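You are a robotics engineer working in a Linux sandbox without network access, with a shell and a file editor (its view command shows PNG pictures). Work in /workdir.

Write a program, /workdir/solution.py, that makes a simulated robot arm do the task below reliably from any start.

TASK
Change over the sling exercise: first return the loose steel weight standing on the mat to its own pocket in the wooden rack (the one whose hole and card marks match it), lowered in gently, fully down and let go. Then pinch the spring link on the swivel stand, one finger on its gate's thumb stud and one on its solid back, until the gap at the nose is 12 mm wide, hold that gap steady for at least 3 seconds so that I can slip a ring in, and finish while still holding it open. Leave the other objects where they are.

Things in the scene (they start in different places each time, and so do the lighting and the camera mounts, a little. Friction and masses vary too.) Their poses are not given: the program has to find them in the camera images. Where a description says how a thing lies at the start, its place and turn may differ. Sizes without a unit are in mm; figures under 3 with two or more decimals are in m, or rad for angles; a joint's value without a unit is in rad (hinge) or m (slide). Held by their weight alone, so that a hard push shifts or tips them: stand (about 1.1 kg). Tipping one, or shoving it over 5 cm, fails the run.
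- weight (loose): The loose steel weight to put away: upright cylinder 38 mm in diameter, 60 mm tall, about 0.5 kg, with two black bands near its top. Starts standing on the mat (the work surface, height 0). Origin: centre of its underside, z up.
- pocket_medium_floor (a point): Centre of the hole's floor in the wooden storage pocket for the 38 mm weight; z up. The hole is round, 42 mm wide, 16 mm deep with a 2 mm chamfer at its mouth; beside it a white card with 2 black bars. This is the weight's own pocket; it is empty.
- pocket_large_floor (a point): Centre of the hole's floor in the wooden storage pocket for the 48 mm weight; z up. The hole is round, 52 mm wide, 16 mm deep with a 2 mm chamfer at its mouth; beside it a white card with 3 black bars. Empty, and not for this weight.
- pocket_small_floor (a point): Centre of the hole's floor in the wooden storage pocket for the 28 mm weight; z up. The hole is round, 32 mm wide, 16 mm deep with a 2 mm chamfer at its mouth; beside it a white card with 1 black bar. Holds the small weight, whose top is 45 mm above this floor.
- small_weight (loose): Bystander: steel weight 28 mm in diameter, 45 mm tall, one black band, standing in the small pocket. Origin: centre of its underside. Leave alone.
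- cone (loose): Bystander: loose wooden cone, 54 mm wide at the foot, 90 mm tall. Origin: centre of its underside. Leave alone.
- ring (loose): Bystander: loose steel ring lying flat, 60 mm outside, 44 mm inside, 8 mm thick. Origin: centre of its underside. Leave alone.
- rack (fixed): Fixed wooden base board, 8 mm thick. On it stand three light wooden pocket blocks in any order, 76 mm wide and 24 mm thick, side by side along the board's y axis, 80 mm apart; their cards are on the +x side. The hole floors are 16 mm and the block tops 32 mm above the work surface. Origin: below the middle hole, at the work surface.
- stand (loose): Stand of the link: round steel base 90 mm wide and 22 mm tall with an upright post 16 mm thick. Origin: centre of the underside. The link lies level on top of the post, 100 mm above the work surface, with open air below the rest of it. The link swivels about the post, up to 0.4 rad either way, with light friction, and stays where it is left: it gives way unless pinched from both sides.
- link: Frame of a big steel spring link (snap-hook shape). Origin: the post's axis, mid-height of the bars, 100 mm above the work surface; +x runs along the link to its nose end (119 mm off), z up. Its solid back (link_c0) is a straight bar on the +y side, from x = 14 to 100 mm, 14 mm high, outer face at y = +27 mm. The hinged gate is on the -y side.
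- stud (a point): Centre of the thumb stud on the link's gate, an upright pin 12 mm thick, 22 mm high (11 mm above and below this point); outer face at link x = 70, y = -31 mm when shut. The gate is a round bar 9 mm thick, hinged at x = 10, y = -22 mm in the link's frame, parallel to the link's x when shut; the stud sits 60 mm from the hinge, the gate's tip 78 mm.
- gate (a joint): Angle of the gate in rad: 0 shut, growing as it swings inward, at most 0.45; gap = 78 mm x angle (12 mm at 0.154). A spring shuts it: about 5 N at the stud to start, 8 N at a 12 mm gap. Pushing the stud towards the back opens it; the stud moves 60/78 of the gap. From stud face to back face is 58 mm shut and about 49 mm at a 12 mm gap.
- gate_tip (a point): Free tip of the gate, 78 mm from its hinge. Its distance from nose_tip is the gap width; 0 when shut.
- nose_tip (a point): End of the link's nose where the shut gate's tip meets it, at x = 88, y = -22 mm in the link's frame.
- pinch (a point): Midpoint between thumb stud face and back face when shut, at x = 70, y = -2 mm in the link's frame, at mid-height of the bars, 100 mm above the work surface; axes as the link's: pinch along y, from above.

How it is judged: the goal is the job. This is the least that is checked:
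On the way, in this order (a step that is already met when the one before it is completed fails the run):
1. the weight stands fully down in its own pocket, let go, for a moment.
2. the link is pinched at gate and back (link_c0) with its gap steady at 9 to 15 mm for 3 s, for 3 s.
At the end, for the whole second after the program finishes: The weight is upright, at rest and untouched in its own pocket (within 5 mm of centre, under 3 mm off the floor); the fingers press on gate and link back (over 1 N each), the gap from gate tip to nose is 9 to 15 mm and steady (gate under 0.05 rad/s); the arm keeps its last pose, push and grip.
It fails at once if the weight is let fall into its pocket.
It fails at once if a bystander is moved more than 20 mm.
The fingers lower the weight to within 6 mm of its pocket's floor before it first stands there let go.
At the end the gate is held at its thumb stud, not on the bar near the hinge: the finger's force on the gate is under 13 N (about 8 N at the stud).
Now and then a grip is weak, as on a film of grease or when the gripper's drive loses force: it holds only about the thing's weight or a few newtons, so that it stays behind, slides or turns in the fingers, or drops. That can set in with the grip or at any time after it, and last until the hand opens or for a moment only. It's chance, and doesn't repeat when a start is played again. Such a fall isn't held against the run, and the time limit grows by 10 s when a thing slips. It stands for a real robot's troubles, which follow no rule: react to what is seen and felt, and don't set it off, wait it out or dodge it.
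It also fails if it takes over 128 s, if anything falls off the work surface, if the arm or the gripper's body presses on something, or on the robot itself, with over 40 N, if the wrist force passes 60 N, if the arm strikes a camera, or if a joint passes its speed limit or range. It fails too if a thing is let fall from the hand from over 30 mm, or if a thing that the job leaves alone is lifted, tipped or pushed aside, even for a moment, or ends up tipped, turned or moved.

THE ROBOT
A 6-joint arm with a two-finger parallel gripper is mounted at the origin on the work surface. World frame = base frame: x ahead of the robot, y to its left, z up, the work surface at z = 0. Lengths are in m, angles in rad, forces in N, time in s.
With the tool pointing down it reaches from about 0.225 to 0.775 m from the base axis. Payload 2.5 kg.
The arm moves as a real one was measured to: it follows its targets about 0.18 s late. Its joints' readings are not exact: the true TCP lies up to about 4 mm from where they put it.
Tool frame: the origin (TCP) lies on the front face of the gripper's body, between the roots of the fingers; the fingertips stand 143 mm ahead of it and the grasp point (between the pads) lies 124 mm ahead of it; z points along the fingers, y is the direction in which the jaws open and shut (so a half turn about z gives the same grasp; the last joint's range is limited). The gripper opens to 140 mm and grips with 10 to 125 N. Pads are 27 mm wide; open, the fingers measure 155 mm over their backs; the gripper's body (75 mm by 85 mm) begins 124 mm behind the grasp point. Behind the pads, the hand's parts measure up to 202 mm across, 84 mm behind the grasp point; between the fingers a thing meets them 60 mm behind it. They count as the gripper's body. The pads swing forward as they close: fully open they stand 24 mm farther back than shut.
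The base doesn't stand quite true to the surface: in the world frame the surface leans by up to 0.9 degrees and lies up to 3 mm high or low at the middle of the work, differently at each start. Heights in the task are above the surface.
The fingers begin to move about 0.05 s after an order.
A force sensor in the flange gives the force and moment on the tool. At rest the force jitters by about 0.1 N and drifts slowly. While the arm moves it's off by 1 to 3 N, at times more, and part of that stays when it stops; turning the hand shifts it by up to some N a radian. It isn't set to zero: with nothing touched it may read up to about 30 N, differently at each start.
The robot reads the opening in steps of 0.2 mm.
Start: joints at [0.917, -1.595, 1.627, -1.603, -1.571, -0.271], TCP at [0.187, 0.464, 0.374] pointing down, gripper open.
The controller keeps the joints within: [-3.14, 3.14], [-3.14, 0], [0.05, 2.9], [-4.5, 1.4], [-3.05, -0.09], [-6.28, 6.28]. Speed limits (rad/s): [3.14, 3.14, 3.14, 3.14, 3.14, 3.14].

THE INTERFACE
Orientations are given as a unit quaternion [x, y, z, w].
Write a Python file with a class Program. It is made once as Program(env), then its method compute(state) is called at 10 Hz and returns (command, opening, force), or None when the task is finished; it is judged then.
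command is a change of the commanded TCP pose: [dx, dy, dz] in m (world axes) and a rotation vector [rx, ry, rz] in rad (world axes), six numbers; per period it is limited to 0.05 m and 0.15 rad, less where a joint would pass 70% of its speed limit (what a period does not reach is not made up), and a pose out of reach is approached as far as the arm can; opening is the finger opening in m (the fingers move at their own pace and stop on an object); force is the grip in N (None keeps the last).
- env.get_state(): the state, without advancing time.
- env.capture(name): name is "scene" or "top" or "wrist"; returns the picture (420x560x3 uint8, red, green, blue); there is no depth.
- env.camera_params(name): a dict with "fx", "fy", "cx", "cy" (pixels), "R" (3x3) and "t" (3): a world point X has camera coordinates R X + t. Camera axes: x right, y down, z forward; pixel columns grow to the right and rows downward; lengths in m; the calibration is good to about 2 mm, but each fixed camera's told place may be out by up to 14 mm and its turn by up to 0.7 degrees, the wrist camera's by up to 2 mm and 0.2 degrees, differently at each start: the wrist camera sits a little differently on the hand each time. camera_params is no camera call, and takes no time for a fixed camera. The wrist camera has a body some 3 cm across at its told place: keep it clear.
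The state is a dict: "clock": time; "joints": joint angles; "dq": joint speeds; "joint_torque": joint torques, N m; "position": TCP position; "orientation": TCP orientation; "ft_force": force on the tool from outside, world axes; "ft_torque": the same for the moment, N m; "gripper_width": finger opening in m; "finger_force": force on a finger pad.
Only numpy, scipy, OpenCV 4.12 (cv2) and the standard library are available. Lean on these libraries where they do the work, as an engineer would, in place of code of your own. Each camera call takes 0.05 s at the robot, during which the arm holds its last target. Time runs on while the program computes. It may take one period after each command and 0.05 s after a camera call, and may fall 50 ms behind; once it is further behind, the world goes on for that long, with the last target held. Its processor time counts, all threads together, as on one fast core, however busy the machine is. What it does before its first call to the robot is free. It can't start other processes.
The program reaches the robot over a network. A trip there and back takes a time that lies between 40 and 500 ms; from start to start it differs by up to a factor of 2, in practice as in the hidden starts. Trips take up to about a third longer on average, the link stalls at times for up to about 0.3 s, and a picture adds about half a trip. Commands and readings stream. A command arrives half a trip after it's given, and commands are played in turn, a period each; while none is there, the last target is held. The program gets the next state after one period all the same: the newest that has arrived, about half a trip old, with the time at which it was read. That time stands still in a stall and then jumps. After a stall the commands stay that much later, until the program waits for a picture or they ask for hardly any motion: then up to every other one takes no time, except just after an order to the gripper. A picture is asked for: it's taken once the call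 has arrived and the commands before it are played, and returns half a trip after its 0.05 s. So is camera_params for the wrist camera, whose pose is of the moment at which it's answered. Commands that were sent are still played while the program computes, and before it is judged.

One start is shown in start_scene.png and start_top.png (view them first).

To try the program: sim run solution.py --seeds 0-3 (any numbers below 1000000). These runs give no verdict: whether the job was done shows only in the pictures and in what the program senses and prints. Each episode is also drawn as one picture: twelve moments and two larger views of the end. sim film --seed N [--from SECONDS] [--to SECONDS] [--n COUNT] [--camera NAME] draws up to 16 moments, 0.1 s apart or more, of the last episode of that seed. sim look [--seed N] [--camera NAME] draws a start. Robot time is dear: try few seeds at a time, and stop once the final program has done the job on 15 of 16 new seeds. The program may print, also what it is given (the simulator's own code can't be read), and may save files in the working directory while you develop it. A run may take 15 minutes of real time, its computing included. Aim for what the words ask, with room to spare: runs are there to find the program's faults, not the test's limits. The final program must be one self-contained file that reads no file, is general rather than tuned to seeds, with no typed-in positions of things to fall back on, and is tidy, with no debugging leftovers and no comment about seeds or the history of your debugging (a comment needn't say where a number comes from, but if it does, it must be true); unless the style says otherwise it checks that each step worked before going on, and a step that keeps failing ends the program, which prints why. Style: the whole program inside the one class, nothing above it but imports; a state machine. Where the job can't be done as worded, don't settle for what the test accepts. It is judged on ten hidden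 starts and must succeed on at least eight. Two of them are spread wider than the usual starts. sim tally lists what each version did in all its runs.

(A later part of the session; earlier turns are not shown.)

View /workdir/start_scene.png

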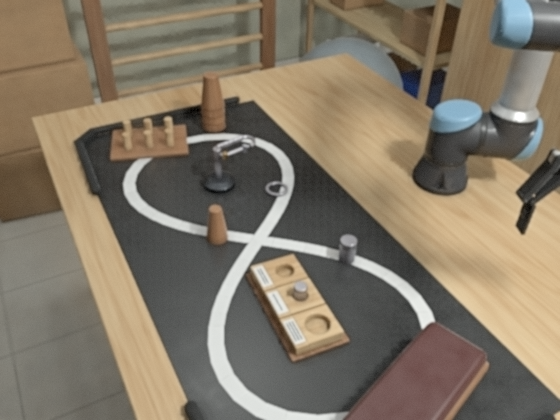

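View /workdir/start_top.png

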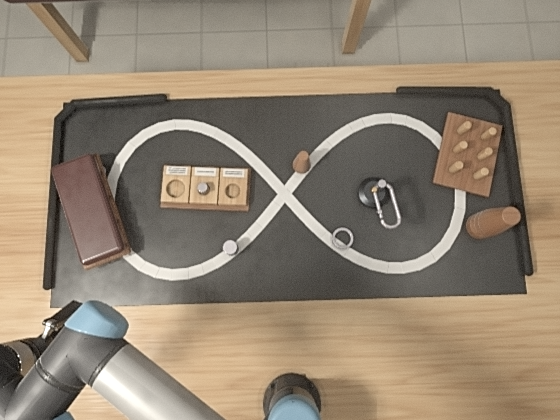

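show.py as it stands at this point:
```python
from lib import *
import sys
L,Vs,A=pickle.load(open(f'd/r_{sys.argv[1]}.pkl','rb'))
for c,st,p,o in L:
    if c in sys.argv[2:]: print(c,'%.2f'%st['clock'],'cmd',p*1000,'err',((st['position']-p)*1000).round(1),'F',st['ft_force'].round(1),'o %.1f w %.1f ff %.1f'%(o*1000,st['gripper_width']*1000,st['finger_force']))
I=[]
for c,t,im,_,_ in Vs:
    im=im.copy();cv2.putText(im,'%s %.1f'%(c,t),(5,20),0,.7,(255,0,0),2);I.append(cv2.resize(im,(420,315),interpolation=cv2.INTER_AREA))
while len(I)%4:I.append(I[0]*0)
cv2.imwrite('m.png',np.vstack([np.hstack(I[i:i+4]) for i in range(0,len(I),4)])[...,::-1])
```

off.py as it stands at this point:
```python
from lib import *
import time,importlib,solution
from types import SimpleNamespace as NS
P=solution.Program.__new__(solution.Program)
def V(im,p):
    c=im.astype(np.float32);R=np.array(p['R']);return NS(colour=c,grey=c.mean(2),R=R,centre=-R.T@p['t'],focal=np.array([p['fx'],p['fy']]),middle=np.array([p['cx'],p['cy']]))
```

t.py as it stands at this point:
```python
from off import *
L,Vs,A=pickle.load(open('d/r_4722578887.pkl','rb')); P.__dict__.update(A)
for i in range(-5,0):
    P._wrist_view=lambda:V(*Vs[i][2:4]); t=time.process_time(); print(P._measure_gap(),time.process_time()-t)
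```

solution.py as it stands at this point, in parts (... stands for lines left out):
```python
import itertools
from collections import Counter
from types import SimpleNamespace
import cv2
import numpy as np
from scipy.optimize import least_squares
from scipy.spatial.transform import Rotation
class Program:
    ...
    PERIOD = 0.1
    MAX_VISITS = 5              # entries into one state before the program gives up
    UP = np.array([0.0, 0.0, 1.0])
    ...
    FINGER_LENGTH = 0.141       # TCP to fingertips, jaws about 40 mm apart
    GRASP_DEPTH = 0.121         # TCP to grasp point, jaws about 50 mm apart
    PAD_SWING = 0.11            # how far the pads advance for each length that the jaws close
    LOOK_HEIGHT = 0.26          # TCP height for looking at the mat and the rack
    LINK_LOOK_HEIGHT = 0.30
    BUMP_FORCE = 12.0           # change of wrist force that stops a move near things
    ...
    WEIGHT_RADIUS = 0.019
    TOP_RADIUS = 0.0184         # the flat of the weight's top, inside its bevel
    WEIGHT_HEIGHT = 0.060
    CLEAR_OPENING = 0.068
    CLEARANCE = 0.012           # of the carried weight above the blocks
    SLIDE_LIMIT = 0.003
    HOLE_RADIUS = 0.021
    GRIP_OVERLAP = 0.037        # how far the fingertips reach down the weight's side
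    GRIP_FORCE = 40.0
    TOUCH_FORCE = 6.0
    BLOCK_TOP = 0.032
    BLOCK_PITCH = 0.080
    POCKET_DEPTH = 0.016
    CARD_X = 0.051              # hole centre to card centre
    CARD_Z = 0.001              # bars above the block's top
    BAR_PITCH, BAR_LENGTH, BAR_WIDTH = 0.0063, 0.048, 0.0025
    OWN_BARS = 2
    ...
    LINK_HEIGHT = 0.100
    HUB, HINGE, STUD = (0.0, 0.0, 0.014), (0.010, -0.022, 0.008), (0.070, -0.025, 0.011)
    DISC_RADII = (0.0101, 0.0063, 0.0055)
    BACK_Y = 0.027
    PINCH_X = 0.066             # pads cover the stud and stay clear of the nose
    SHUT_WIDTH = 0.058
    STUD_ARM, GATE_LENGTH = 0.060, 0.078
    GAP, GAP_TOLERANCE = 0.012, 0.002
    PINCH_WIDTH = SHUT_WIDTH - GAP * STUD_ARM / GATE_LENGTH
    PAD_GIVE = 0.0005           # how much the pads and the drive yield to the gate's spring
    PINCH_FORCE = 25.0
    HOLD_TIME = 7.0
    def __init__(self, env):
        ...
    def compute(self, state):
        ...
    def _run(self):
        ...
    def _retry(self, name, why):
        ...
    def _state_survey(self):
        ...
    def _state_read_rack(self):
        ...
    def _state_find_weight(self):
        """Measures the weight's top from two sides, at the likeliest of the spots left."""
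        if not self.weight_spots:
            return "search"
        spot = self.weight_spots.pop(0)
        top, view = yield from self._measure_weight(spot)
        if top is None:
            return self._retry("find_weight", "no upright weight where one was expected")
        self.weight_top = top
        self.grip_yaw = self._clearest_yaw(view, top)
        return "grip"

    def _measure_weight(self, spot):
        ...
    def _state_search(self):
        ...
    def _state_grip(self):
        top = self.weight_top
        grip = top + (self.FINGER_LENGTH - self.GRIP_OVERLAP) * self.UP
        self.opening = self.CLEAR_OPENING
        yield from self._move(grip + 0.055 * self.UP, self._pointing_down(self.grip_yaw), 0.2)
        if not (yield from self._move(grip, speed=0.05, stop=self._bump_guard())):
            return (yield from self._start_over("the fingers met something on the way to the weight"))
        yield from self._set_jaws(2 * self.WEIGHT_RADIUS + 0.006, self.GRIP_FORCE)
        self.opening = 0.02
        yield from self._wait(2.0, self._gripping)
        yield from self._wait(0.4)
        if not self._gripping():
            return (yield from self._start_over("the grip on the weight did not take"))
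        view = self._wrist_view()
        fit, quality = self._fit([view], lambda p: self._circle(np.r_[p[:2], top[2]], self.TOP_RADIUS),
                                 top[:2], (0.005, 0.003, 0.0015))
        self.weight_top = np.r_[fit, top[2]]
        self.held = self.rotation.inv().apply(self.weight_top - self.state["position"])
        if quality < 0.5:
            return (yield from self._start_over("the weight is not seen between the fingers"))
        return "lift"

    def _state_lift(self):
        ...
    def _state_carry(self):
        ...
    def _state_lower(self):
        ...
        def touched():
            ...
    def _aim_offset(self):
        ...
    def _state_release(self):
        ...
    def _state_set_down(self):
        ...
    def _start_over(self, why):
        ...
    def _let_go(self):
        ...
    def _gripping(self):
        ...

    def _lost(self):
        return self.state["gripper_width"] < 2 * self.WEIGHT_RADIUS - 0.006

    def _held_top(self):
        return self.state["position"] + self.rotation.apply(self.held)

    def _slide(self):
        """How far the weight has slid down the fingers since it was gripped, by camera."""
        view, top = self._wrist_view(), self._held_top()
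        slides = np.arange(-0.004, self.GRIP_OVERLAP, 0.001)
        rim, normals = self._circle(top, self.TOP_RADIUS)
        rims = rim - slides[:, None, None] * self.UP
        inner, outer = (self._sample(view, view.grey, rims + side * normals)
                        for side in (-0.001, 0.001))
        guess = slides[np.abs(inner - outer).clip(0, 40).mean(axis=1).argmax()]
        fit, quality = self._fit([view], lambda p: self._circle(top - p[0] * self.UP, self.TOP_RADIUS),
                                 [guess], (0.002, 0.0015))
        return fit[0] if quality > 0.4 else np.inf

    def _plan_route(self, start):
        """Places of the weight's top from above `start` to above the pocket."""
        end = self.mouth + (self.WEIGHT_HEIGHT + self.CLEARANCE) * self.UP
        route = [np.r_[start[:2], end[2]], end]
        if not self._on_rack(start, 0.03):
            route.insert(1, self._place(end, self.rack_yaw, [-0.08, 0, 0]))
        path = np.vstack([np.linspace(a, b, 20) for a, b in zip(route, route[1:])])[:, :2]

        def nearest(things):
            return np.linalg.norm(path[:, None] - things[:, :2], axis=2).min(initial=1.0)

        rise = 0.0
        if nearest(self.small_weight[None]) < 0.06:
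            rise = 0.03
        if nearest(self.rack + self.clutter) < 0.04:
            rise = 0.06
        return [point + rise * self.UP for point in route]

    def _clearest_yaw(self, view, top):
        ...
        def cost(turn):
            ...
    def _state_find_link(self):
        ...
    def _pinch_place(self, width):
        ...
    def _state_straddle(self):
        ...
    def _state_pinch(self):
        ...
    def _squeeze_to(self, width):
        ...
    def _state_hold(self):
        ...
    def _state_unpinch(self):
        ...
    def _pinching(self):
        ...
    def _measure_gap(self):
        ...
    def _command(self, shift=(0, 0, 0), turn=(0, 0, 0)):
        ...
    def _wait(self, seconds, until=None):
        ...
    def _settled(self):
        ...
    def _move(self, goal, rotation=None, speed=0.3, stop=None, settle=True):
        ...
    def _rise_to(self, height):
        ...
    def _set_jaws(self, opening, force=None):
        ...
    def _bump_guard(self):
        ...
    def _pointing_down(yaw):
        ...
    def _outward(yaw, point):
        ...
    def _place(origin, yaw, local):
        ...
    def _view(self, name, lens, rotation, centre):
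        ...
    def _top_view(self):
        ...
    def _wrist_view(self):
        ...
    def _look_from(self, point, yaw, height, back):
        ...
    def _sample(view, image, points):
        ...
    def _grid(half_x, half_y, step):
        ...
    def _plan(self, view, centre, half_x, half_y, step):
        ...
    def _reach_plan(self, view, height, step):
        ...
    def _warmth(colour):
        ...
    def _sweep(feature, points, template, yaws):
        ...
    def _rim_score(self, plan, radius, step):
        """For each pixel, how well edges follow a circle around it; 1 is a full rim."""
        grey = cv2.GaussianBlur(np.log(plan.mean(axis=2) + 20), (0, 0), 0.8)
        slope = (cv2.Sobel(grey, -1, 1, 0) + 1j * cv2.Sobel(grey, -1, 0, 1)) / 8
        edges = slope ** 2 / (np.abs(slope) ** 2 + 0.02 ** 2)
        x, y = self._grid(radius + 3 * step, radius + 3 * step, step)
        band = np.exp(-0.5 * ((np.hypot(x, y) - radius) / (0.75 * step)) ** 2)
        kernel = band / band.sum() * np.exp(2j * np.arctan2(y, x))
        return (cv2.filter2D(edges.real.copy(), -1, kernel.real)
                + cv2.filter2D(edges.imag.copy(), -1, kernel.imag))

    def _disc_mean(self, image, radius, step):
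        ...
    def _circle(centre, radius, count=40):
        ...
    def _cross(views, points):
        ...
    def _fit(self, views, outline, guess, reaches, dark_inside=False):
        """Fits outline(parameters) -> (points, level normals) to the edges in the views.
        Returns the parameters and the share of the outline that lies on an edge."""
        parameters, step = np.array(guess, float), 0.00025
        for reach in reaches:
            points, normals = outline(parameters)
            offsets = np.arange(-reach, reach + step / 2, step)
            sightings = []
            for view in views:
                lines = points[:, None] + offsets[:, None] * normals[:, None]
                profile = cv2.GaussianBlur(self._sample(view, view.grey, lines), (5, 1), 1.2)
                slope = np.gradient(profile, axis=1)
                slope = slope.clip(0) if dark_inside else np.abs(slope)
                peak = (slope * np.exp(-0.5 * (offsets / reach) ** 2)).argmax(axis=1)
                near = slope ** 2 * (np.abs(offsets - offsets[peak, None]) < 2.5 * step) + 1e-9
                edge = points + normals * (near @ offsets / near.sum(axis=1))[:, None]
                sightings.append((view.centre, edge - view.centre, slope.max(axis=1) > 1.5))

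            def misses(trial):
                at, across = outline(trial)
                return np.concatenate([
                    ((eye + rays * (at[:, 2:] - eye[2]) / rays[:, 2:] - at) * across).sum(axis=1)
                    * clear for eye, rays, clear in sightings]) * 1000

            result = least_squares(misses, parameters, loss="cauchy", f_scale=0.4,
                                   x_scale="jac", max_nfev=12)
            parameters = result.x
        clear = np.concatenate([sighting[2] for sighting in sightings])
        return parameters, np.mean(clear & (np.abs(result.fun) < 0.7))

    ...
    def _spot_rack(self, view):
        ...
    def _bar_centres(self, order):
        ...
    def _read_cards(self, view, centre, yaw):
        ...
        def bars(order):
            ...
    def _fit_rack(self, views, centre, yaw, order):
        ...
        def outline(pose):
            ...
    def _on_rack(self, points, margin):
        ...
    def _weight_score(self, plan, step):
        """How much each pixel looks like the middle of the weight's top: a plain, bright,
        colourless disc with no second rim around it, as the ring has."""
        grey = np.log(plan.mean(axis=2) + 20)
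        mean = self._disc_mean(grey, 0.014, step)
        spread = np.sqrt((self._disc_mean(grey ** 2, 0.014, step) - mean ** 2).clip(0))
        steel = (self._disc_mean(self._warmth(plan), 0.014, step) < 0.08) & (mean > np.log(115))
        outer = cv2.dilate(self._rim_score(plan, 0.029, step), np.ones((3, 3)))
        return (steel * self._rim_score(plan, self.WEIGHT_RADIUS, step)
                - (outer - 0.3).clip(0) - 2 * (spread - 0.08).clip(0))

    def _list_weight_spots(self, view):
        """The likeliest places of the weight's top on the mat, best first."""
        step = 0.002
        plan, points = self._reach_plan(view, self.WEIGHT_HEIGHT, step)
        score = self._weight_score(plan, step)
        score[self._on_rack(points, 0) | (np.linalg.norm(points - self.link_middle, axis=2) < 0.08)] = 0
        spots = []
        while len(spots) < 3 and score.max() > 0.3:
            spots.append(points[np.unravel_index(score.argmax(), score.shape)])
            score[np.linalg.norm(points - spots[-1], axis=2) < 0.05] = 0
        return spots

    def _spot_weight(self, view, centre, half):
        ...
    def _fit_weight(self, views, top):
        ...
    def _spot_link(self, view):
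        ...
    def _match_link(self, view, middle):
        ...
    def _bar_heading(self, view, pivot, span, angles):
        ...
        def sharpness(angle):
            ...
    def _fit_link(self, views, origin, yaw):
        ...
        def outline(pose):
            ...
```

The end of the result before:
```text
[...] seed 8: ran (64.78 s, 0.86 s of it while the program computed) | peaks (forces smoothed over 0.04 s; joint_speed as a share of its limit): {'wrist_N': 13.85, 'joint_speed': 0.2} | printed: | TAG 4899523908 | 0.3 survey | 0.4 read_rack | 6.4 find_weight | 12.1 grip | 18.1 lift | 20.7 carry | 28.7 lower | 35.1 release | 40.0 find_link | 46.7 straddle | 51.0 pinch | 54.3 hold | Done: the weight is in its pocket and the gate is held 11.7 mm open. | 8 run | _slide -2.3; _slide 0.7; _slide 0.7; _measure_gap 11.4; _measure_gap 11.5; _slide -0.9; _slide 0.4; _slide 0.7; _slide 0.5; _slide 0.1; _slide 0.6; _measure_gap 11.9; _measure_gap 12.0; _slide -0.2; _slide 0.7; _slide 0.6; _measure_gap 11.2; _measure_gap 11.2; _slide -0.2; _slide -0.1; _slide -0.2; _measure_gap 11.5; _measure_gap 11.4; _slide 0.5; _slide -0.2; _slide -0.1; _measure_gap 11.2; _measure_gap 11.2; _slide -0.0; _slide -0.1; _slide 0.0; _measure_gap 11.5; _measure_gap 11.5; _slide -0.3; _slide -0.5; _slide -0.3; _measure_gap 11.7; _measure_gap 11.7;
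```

```bash
cd /workdir; sed -n '/^seed 2: /,/^seed 3: /p' o.txt; grep -A1 -E "grip$" o.txt | grep _fit; python3 show.py 4848406043 lower | tail -22
```

View /workdir/m.png

```text
seed 2: ran (53.36 s, 0.94 s of it while the program computed)
  peaks (forces smoothed over 0.04 s; joint_speed as a share of its limit): {'wrist_N': 13.26, 'joint_speed': 0.31}
  printed:
    TAG 4848406043
    0.2 survey
    0.3 read_rack
         _read_cards (0.7973602414131165, ([0.622, 0.173, 0.032]), (-0.17453292519943295), (3, 1, 2))
         _fit (([ 0.621 ,  0.1725,  0.0362, -0.1648]), (0.9791666666666666))
         _fit (([0.0001, 0.0003, 0.0214]), (0.9375))
    5.9 find_weight
         _spot_weight ((0.94052386), ([0.4835, 0.174 , 0.06  ]))
         _spot_weight ((0.8902564), ([0.482, 0.174, 0.06 ]))
         _fit (([0.4841, 0.1741, 0.0648, 0.0183]), (1.0))
    10.8 grip
         _fit (([0.4849, 0.1735]), (0.825))
    16.1 lift
         _plan_route [([0.4849, 0.1735, 0.1082]), ([0.5552, 0.2645, 0.1082]), ([0.6341, 0.2514, 0.1082])]
         _fit (([-0.0009]), (0.675))
         _slide -0.0008840306239034782
    18.5 carry
         _fit (([0.0004]), (0.575))
         _slide 0.000430683843212335
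         _fit (([0.0007]), (0.625))
         _slide 0.0007361911825090505
    23.8 lower
    29.2 release
         _spot_weight ((0.6959892), ([0.6341, 0.2529, 0.0802]))
         _spot_weight ((0.5722373), ([0.6461, 0.2499, 0.0802]))
         _fit (([0.633 , 0.2494, 0.0345, 0.0211]), (0.7125))
    34.4 s: the weight is not seated in its pocket; going to step 'find_weight'.
    34.4 find_weight
         _spot_weight ((0.7167603), ([0.6341, 0.2529, 0.0802]))
         _spot_weight ((0.5674103), ([0.6461, 0.2499, 0.0802]))
         _fit (([0.6331, 0.2489, 0.0287, 0.0215]), (0.7))
    38.2 s: no upright weight where one was expected; going to step 'find_weight'.
    38.2 find_weight
    38.2 search
    41.5 find_weight
         _spot_weight ((-0.0), ([ 0.506 , -0.5195,  0.06  ]))
    46.6 s: no upright weight where one was expected; going to step 'find_weight'.
    46.6 find_weight
         _spot_weight ((0.014137872), ([0.3625, 0.3855, 0.06  ]))
    51.3 s: no upright weight where one was expected; going to step 'find_weight'.
    Giving up at step 'find_weight': no upright weight where one was expected.
seed 3: ran (65.86 s, 0.99 s of it while the program computed)
         _fit (([0.4566, 0.1696]), (0.725))
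         _fit (([0.4849, 0.1735]), (0.825))
         _fit (([0.4824, 0.0778]), (0.625))
         _fit (([0.423 , 0.1189]), (0.675))
         _fit (([0.4084, 0.1487]), (0.9))
         _fit (([ 0.4827, -0.0409]), (0.65))
         _fit (([ 0.4912, -0.0033]), (0.7))
         _fit (([0.495 , 0.0096]), (0.65))
lower 27.05 cmd [633.4913 252.2187 194.8292] err [-0.2 -0.   3.9] F [ -3.3  -4.2 -13.4] o 20.0 w 36.3 ff 39.6
lower 27.16 cmd [633.4913 252.2187 193.9292] err [-0.2 -0.   4.3] F [ -3.   -3.8 -13.4] o 20.0 w 36.3 ff 39.6
lower 27.27 cmd [633.4913 252.2187 193.0292] err [-0.2 -0.   4.6] F [ -3.3  -4.  -13.4] o 20.0 w 36.3 ff 39.6
lower 27.38 cmd [633.4913 252.2187 192.1292] err [-0.2 -0.   5. ] F [ -3.9  -3.8 -13.6] o 20.0 w 36.3 ff 39.6
lower 27.48 cmd [633.4913 252.2187 191.2292] err [-0.2 -0.   5.2] F [ -3.3  -4.3 -13. ] o 20.0 w 36.3 ff 39.6
lower 27.57 cmd [633.4913 252.2187 190.3292] err [-0.2 -0.   5.4] F [ -2.9  -4.3 -13.4] o 20.0 w 36.3 ff 39.6
lower 27.68 cmd [633.4913 252.2187 189.4292] err [-0.2 -0.   5.3] F [ -2.4  -3.1 -13. ] o 20.0 w 36.3 ff 39.6
lower 27.78 cmd [633.4913 252.2187 188.5292] err [-0.2 -0.   5.4] F [ -2.6  -3.3 -12.8] o 20.0 w 36.3 ff 39.6
lower 27.86 cmd [633.4913 252.2187 188.2329] err [-0.2 -0.   5. ] F [ -2.6  -3.2 -13.3] o 20.0 w 36.3 ff 39.6
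lower 27.99 cmd [633.4913 252.2187 187.9366] err [-0.2 -0.   4.1] F [ -2.6  -2.7 -13.3] o 20.0 w 36.3 ff 39.6
lower 28.08 cmd [633.4913 252.2187 187.6403] err [-0.2 -0.   3.6] F [ -2.4  -2.5 -13.3] o 20.0 w 36.3 ff 39.6
lower 28.18 cmd [633.4913 252.2187 187.344 ] err [-0.2 -0.   2.9] F [ -2.6  -3.  -12.9] o 20.0 w 36.3 ff 39.6
lower 28.27 cmd [633.4913 252.2187 187.0477] err [-0.2 -0.   2.5] F [ -2.9  -3.  -13.2] o 20.0 w 36.3 ff 39.6
lower 28.36 cmd [633.4913 252.2187 186.7514] err [-0.2 -0.   2. ] F [ -2.8  -3.1 -13.2] o 20.0 w 36.3 ff 39.6
lower 28.48 cmd [633.4913 252.2187 186.4551] err [-0.2 -0.   1.5] F [ -2.4  -2.9 -13.1] o 20.0 w 36.3 ff 39.6
lower 28.57 cmd [633.4913 252.2187 186.1588] err [-0.2 -0.   1.4] F [ -2.7  -3.9 -11.7] o 20.0 w 36.3 ff 39.6
lower 28.64 cmd [633.4913 252.2187 185.8625] err [-0.2 -0.   1.6] F [-2.8 -4.  -9.4] o 20.0 w 36.3 ff 39.7
lower 28.78 cmd [633.4599 252.2154 186.2512] err [-0.1 -0.   1.2] F [-3.7 -4.2 -5.8] o 20.0 w 36.3 ff 40.1
lower 28.88 cmd [633.4286 252.2121 186.64  ] err [-0.  -0.   0.7] F [-4.6 -4.1 -3.2] o 20.0 w 36.3 ff 40.4
lower 28.99 cmd [633.3973 252.2088 187.0287] err [0.1 0.  0.3] F [-5.1 -4.3 -0.6] o 20.0 w 36.3 ff 40.6
lower 29.04 cmd [633.366  252.2055 187.4174] err [ 0.1  0.  -0.1] F [-5.7 -4.6  0.8] o 20.0 w 36.3 ff 40.8
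lower 29.12 cmd [633.366  252.2055 187.4174] err [ 0.2  0.  -0.2] F [-5.8 -4.9  2.2] o 20.0 w 36.3 ff 40.9
```

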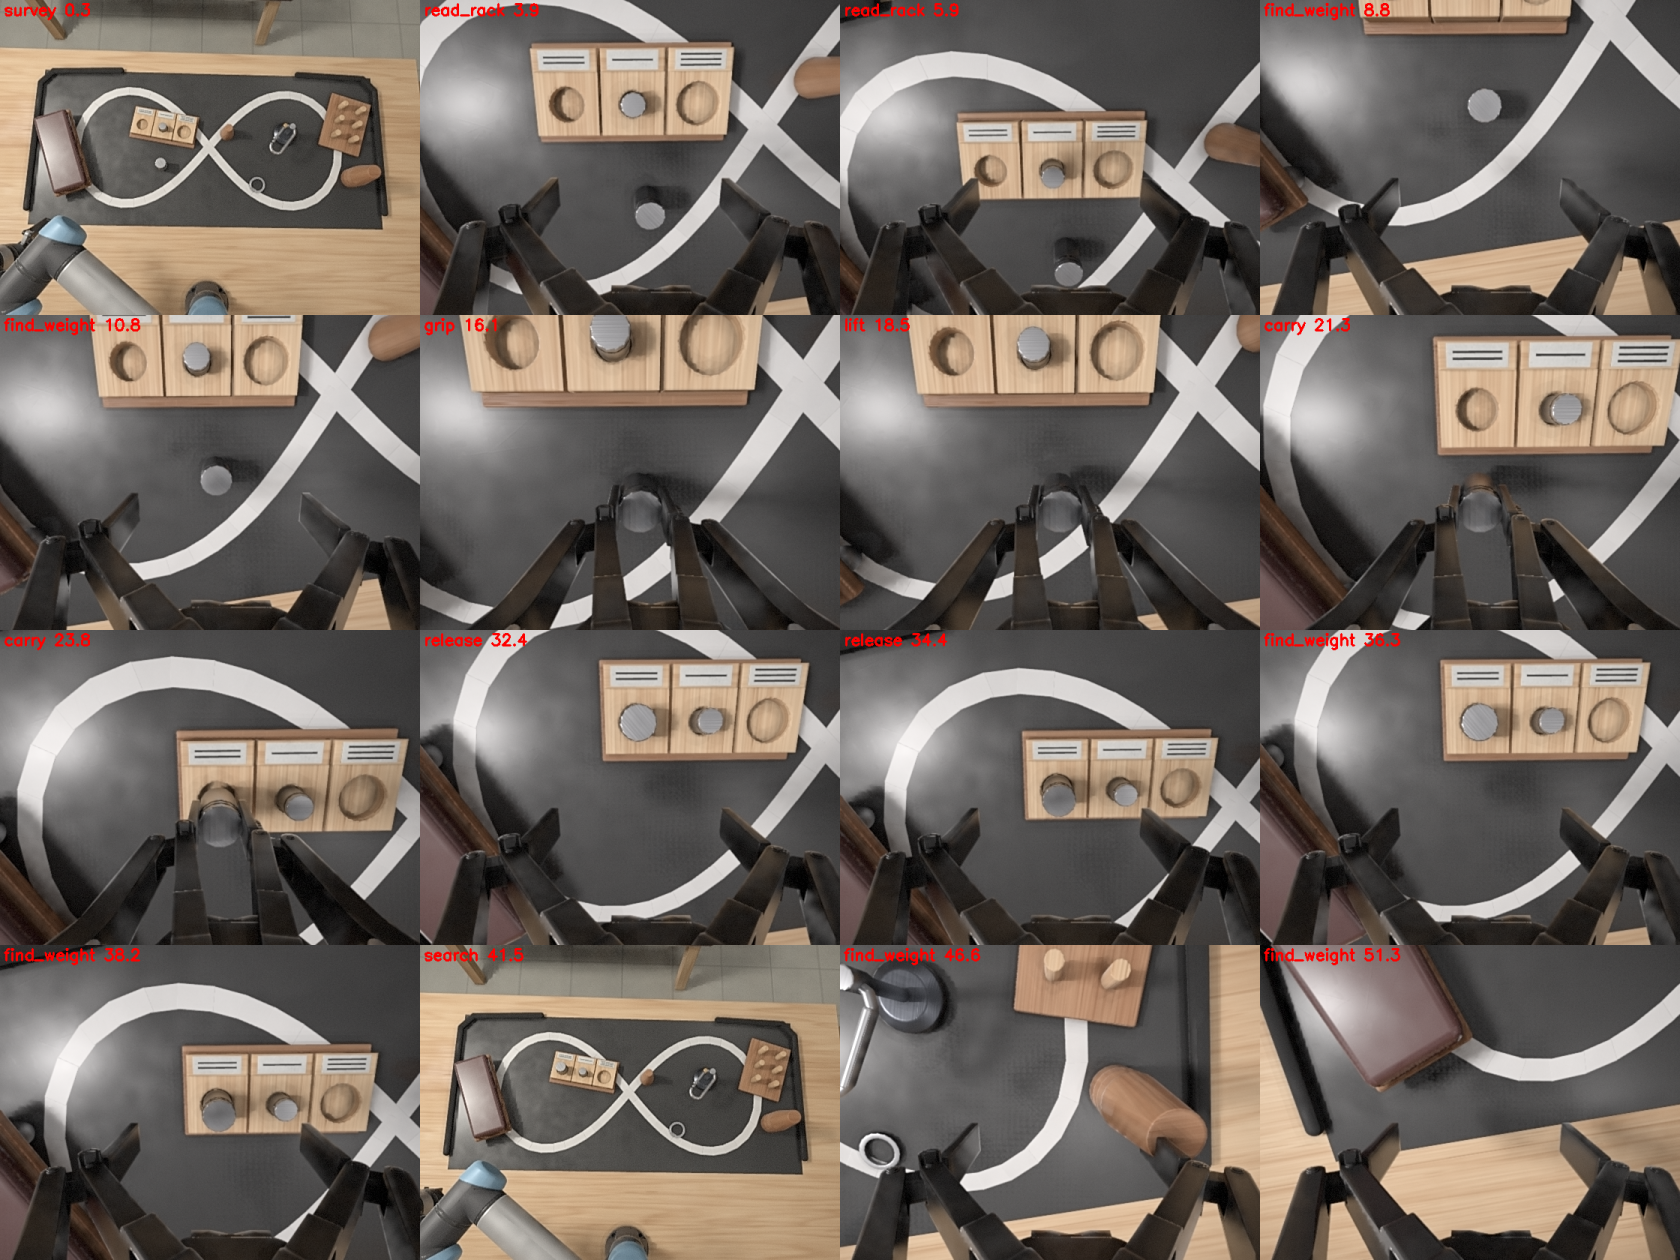

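```bash
cd /workdir; cat > t.py <<'E'
from off import *
R=[]
for f in sorted(glob.glob('d/r_*')):
    L,Vs,A=pickle.load(open(f,'rb'))
    R.append(np.vstack([cv2.resize(Vs[i][2][195:305,250:340],None,fx=2,fy=2,interpolation=cv2.INTER_CUBIC) for i in (5,6,7,8)]+[cv2.resize(Vs[i][2][185:255,245:335],None,fx=2,fy=2,interpolation=cv2.INTER_CUBIC) for i in (4,10)]))
cv2.imwrite('m.png',np.hstack(R)[...,::-1])
E
python3 t.py
```

View /workdir/m.png

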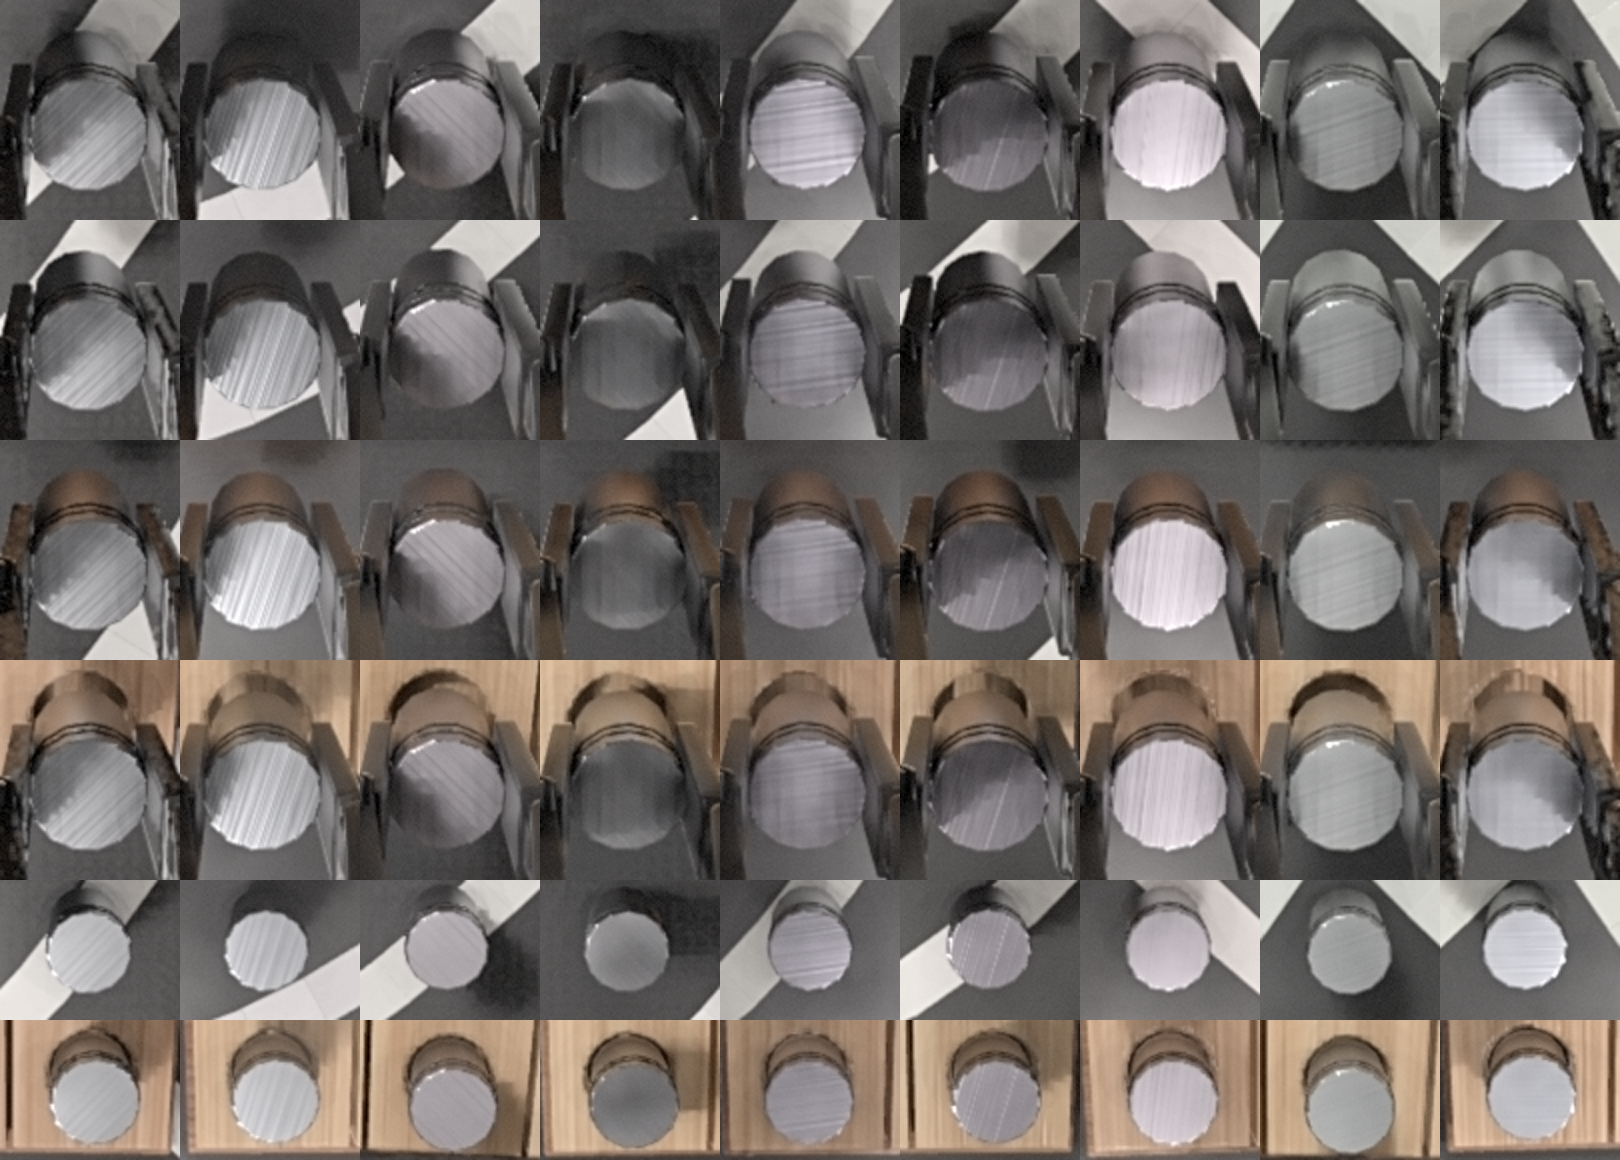

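```bash
cd /workdir; cat > ed.py <<'E'
s=open('solution.py').read()
def rep(a,b):
    global s
    assert s.count(a)==1,a
    s=s.replace(a,b)
def between(a,b,new):
    global s
    i=s.index(a); j=s.index(b,i); s=s[:i]+new+s[j:]
def save(): open('solution.py','w').write(s)
E
python3 - <<'E'
from ed import *
between('''        grey = cv2.GaussianBlur(np.log(plan.mean''',"        x, y = self._grid(radius + 3",'''        layers = np.dstack([np.log(plan.mean(axis=2) + 20), 2 * self._warmth(plan)])
        layers = cv2.GaussianBlur(layers, (0, 0), 0.8)
        slope = (cv2.Sobel(layers, -1, 1, 0) + 1j * cv2.Sobel(layers, -1, 0, 1)) / 8
        edges = (slope ** 2).sum(axis=2) / ((np.abs(slope) ** 2).sum(axis=2) + 0.02 ** 2)
''')
between('''        """How much each pixel looks like the middle''',"    def _list_weight_spots",'''        """How much each pixel looks like the middle of the weight's top: a plain, bright,
        colourless disc with no second rim around it, as the ring has."""
        grey = np.log(plan.mean(axis=2) + 20)
        mean = self._disc_mean(grey, 0.014, step)
        spread = np.sqrt((self._disc_mean(grey ** 2, 0.014, step) - mean ** 2).clip(0))
        wood = self._disc_mean(np.float32(self._warmth(plan) > 0.09), 0.016, step)
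        outer = cv2.dilate(self._rim_score(plan, 0.029, step), np.ones((3, 3)))
        return (self._rim_score(plan, self.WEIGHT_RADIUS, step) - wood - (outer - 0.3).clip(0)
                - 2 * (spread - 0.08).clip(0) - 0.5 * (np.log(150) - mean).clip(0))

''')
between('''                profile = cv2.GaussianBlur''',"                peak = ",'''                profile = cv2.GaussianBlur(self._sample(view, view.colour, lines), (5, 1), 1.2)
                slope = np.gradient(profile, axis=1)
                slope = np.sqrt(((slope.clip(0) if dark_inside else slope) ** 2).mean(axis=2))
''')
between("    def _slide","    def _plan_route",'''    def _held_texture(self, view, slide):
        """Fine detail of the held weight's top and bands, had it slid down by `slide`."""
        x, y = self._grid(0.030, 0.013, 0.0005)
        patch = self.rotation.apply(np.c_[x.ravel(), y.ravel(), np.full(x.size, slide)])
        grey = np.log(self._sample(view, view.grey, self._held_top() + patch.reshape(*x.shape, 3)) + 20)
        detail = (grey - cv2.GaussianBlur(grey, (0, 0), 2)).clip(-0.1, 0.1)
        detail = detail[np.hypot(x - x.clip(0, 0.009), y) < 0.0165]
        return detail / np.linalg.norm(detail)

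    def _slide(self):
        """How far the weight has slid down the fingers since it was gripped, by camera."""
        view = self._wrist_view()
        slides = np.arange(-0.006, self.GRIP_OVERLAP, 0.0005)
        match = [self._held_texture(view, slide) @ self.grip_texture for slide in slides]
        return slides[np.argmax(match)] if max(match) > 0.25 else np.inf

''')
save()
E
cat > t.py <<'E'
from off import *
from scipy.spatial.transform import Rotation as Rot
for f in sorted(glob.glob('d/r_*')):
    L,Vs,A=pickle.load(open(f,'rb')); P.__dict__.update(A); v=[V(*x[2:4]) for x in Vs]
    print(f, 'held',A['held']*1000, 'spots',[s[:2] for s in P._list_weight_spots(v[0])])
    for i,sp in ((3,A['weight_top']*[1,1,0]+[.01,0,.06]),(9,A['mouth']+[0,0,.044])):
        s,t=P._spot_weight(v[i],sp,.05); s2,t2=P._spot_weight(v[i+1],t,.015); fit,q=P._fit_weight(v[i:i+2],P._cross(v[i:i+2],[t,t2])); print('  ',s,s2,fit,q,(fit[:3]-sp)*1000 if i==9 else '')
        if i==3: top=fit[:3]
    out=[]
    for i in (5,6,7,8):
        st=[l[1] for l in L if l[1]['clock']==Vs[i][1]][0]; P.state=st; P.rotation=Rot.from_quat(st['orientation'])
        if i==5: P.held=P.rotation.inv().apply(top-st['position']); h=P.held.copy()
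        T=st['position']+P.rotation.apply(h); side=P.rotation.apply([0,1,0])
        y,q=P._fit([v[i]],lambda p:P._circle(T+p[0]*side,P.TOP_RADIUS),[0],(.004,.003,.0015))
        if i==5: P.held=h+[0,y[0],0]; P.grip_texture=P._held_texture(v[i],0)
        t=time.process_time();sl=np.arange(-.006,.037,.0005); m=np.array([P._held_texture(v[i],s)@P.grip_texture for s in sl])
        out.append('y %.1f q %.2f sl %.1f m %.2f/%.2f'%((y[0]+h[1])*1000,q,sl[m.argmax()]*1000,m.max(),m[abs(sl)>.003].max()))
    print('  ',' | '.join(out),time.process_time()-t)
E
python3 t.py
```

```text
d/r_4722578887.pkl held [  0.8903   1.1523 104.2881] spots [array([0.456, 0.108]), array([0.224, 0.51 ]), array([ 0.528, -0.472])]
   0.6880046129226685 0.6484606266021729 [0.4441 0.1047 0.066  0.0182] 0.95 
   0.8845309019088745 0.7934015393257141 [0.6353 0.0706 0.0822 0.0179] 0.9625 [-0.7987  0.1717 -1.8362]
   y 1.2 q 0.62 sl 0.0 m 1.00/0.09 | y 0.2 q 0.50 sl 0.0 m 0.88/0.09 | y 0.9 q 0.55 sl 0.0 m 0.68/0.17 | y 0.9 q 0.53 sl 0.0 m 0.62/0.17 0.02688635099999992
d/r_4848264513.pkl held [  0.6467  -0.9321 104.3131] spots [array([0.448, 0.186]), array([ 0.514, -0.448]), array([ 0.664, -0.094])]
   0.9084662199020386 0.8056966662406921 [0.4559 0.1687 0.0639 0.0181] 0.975 
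   0.8610337972640991 0.8473260402679443 [0.5861 0.3179 0.0783 0.0178] 0.9875 [-0.8266  0.0851  1.3586]
   y -1.1 q 0.47 sl 0.0 m 1.00/0.27 | y -0.6 q 0.70 sl 0.0 m 0.90/0.28 | y -0.7 q 0.50 sl 0.0 m 0.78/0.25 | y -0.5 q 0.60 sl 0.0 m 0.69/0.18 0.028812153000000063
d/r_4848309122.pkl held [  0.9675  -0.1384 104.2459] spots [array([0.484, 0.068]), array([ 0.528, -0.482]), array([ 0.68 , -0.124])]
   0.6698851585388184 0.7169519066810608 [0.4813 0.0775 0.0624 0.0181] 0.8875 
   0.8963742256164551 0.8305052518844604 [0.6131 0.2246 0.0822 0.0178] 0.925 [-1.0217 -0.3268  1.7708]
   y -0.5 q 0.65 sl 0.0 m 1.00/0.13 | y -0.5 q 0.65 sl 0.0 m 0.87/0.12 | y -0.5 q 0.53 sl 0.0 m 0.72/0.15 | y -0.5 q 0.60 sl 0.0 m 0.63/0.18 0.02603971000000005
d/r_4848406043.pkl held [  0.7366   0.6874 104.3646] spots [array([0.5 , 0.18]), array([ 0.536, -0.47 ]), array([0.228, 0.452])]
   0.9191399812698364 0.9067919067658066 [0.4841 0.1741 0.0648 0.0182] 0.9875 
   0.8699488043785095 0.6774573139465927 [0.6331 0.2505 0.0809 0.0187] 0.8125 [-1.0034 -0.8765  0.7725]
   y 0.8 q 0.50 sl 0.0 m 1.00/0.18 | y 0.8 q 0.53 sl 0.0 m 0.77/0.19 | y 0.7 q 0.60 sl 0.0 m 0.37/0.21 | y 0.7 q 0.60 sl 4.5 m 0.23/0.23 0.026629379999999703
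d/r_4848562084.pkl held [  0.5932   0.0176 104.2207] spots [array([0.414, 0.12 ]), array([ 0.51 , -0.466]), array([0.2  , 0.446])]
   0.6708599328994751 0.7320820093154907 [0.4228 0.1188 0.0665 0.0182] 0.8625 
   0.9112334251403809 0.769997239112854 [0.592  0.2467 0.0787 0.0181] 0.9625 [-0.1859 -0.2661  1.1984]
   y -0.2 q 0.60 sl 0.0 m 1.00/0.16 | y -0.1 q 0.55 sl 0.0 m 0.88/0.16 | y 0.1 q 0.42 sl 0.0 m 0.78/0.15 | y 0.1 q 0.45 sl 0.0 m 0.75/0.22 0.02683443100000016
d/r_4884223071.pkl held [  0.4776   1.1088 104.3321] spots [array([0.406, 0.152]), array([0.222, 0.492]), array([0.24 , 0.564])]
   0.6475083827972412 0.6627242565155029 [0.4078 0.1497 0.0605 0.0182] 0.925 
   0.8678836822509766 0.6993674039840698 [0.6074 0.1448 0.0814 0.0179] 0.925 [-0.1367 -0.4428  1.0422]
   y 1.2 q 0.82 sl 0.0 m 1.00/0.09 | y 1.4 q 0.75 sl 0.0 m 0.84/0.15 | y 1.3 q 0.85 sl 0.5 m 0.51/0.11 | y 1.0 q 0.72 sl 0.5 m 0.53/0.08 0.02642467100000001
d/r_4890907124.pkl held [  0.7115   0.7237 104.2451] spots [array([ 0.476, -0.046]), array([ 0.528, -0.478]), array([ 0.426, -0.112])]
   0.7326311469078064 0.8086481094360352 [ 0.4819 -0.0402  0.0666  0.0181] 0.975 
   0.8902459144592285 0.83089280128479 [0.638  0.2593 0.083  0.0179] 0.975 [-0.7111 -0.4907  1.9483]
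   y 1.3 q 0.45 sl 0.0 m 1.00/0.31 | y 0.7 q 0.62 sl 0.0 m 0.94/0.34 | y 1.0 q 0.53 sl 0.0 m 0.79/0.27 | y 1.3 q 0.55 sl 0.0 m 0.85/0.30 0.02654485999999956
d/r_4893628601.pkl held [  0.6441   0.0647 104.2782] spots [array([ 0.488, -0.004]), array([ 0.524, -0.472]), array([ 0.614, -0.056])]
   0.8901666402816772 0.9085386395454407 [ 0.4905 -0.0032  0.0643  0.0184] 0.975 
   0.8793172836303711 0.6730406284332275 [0.555  0.2363 0.0836 0.0182] 0.8875 [-0.5652 -0.9594  0.0778]
   y -0.3 q 0.80 sl 0.0 m 1.00/0.21 | y -0.4 q 0.75 sl 0.0 m 0.94/0.17 | y -0.4 q 0.70 sl 0.0 m 0.70/0.14 | y -0.4 q 0.72 sl 0.0 m 0.89/0.16 0.026641180000000375
d/r_4899523908.pkl held [  1.1999   0.6442 104.2248] spots [array([0.494, 0.   ]), array([0.484, 0.05 ]), array([ 0.678, -0.124])]
   0.8370975255966187 0.9172012805938721 [0.4936 0.01   0.0633 0.0182] 0.9625 
   0.8964123725891113 0.7599285244941711 [0.5831 0.3488 0.0776 0.018 ] 0.9625 [-1.0794  0.0671 -0.654 ]
   y -0.2 q 0.62 sl 0.0 m 1.00/0.33 | y -0.1 q 0.57 sl 0.0 m 0.97/0.32 | y -0.1 q 0.68 sl 0.0 m 0.80/0.36 | y -0.1 q 0.68 sl 0.0 m 0.89/0.38 0.027558162000000053
```

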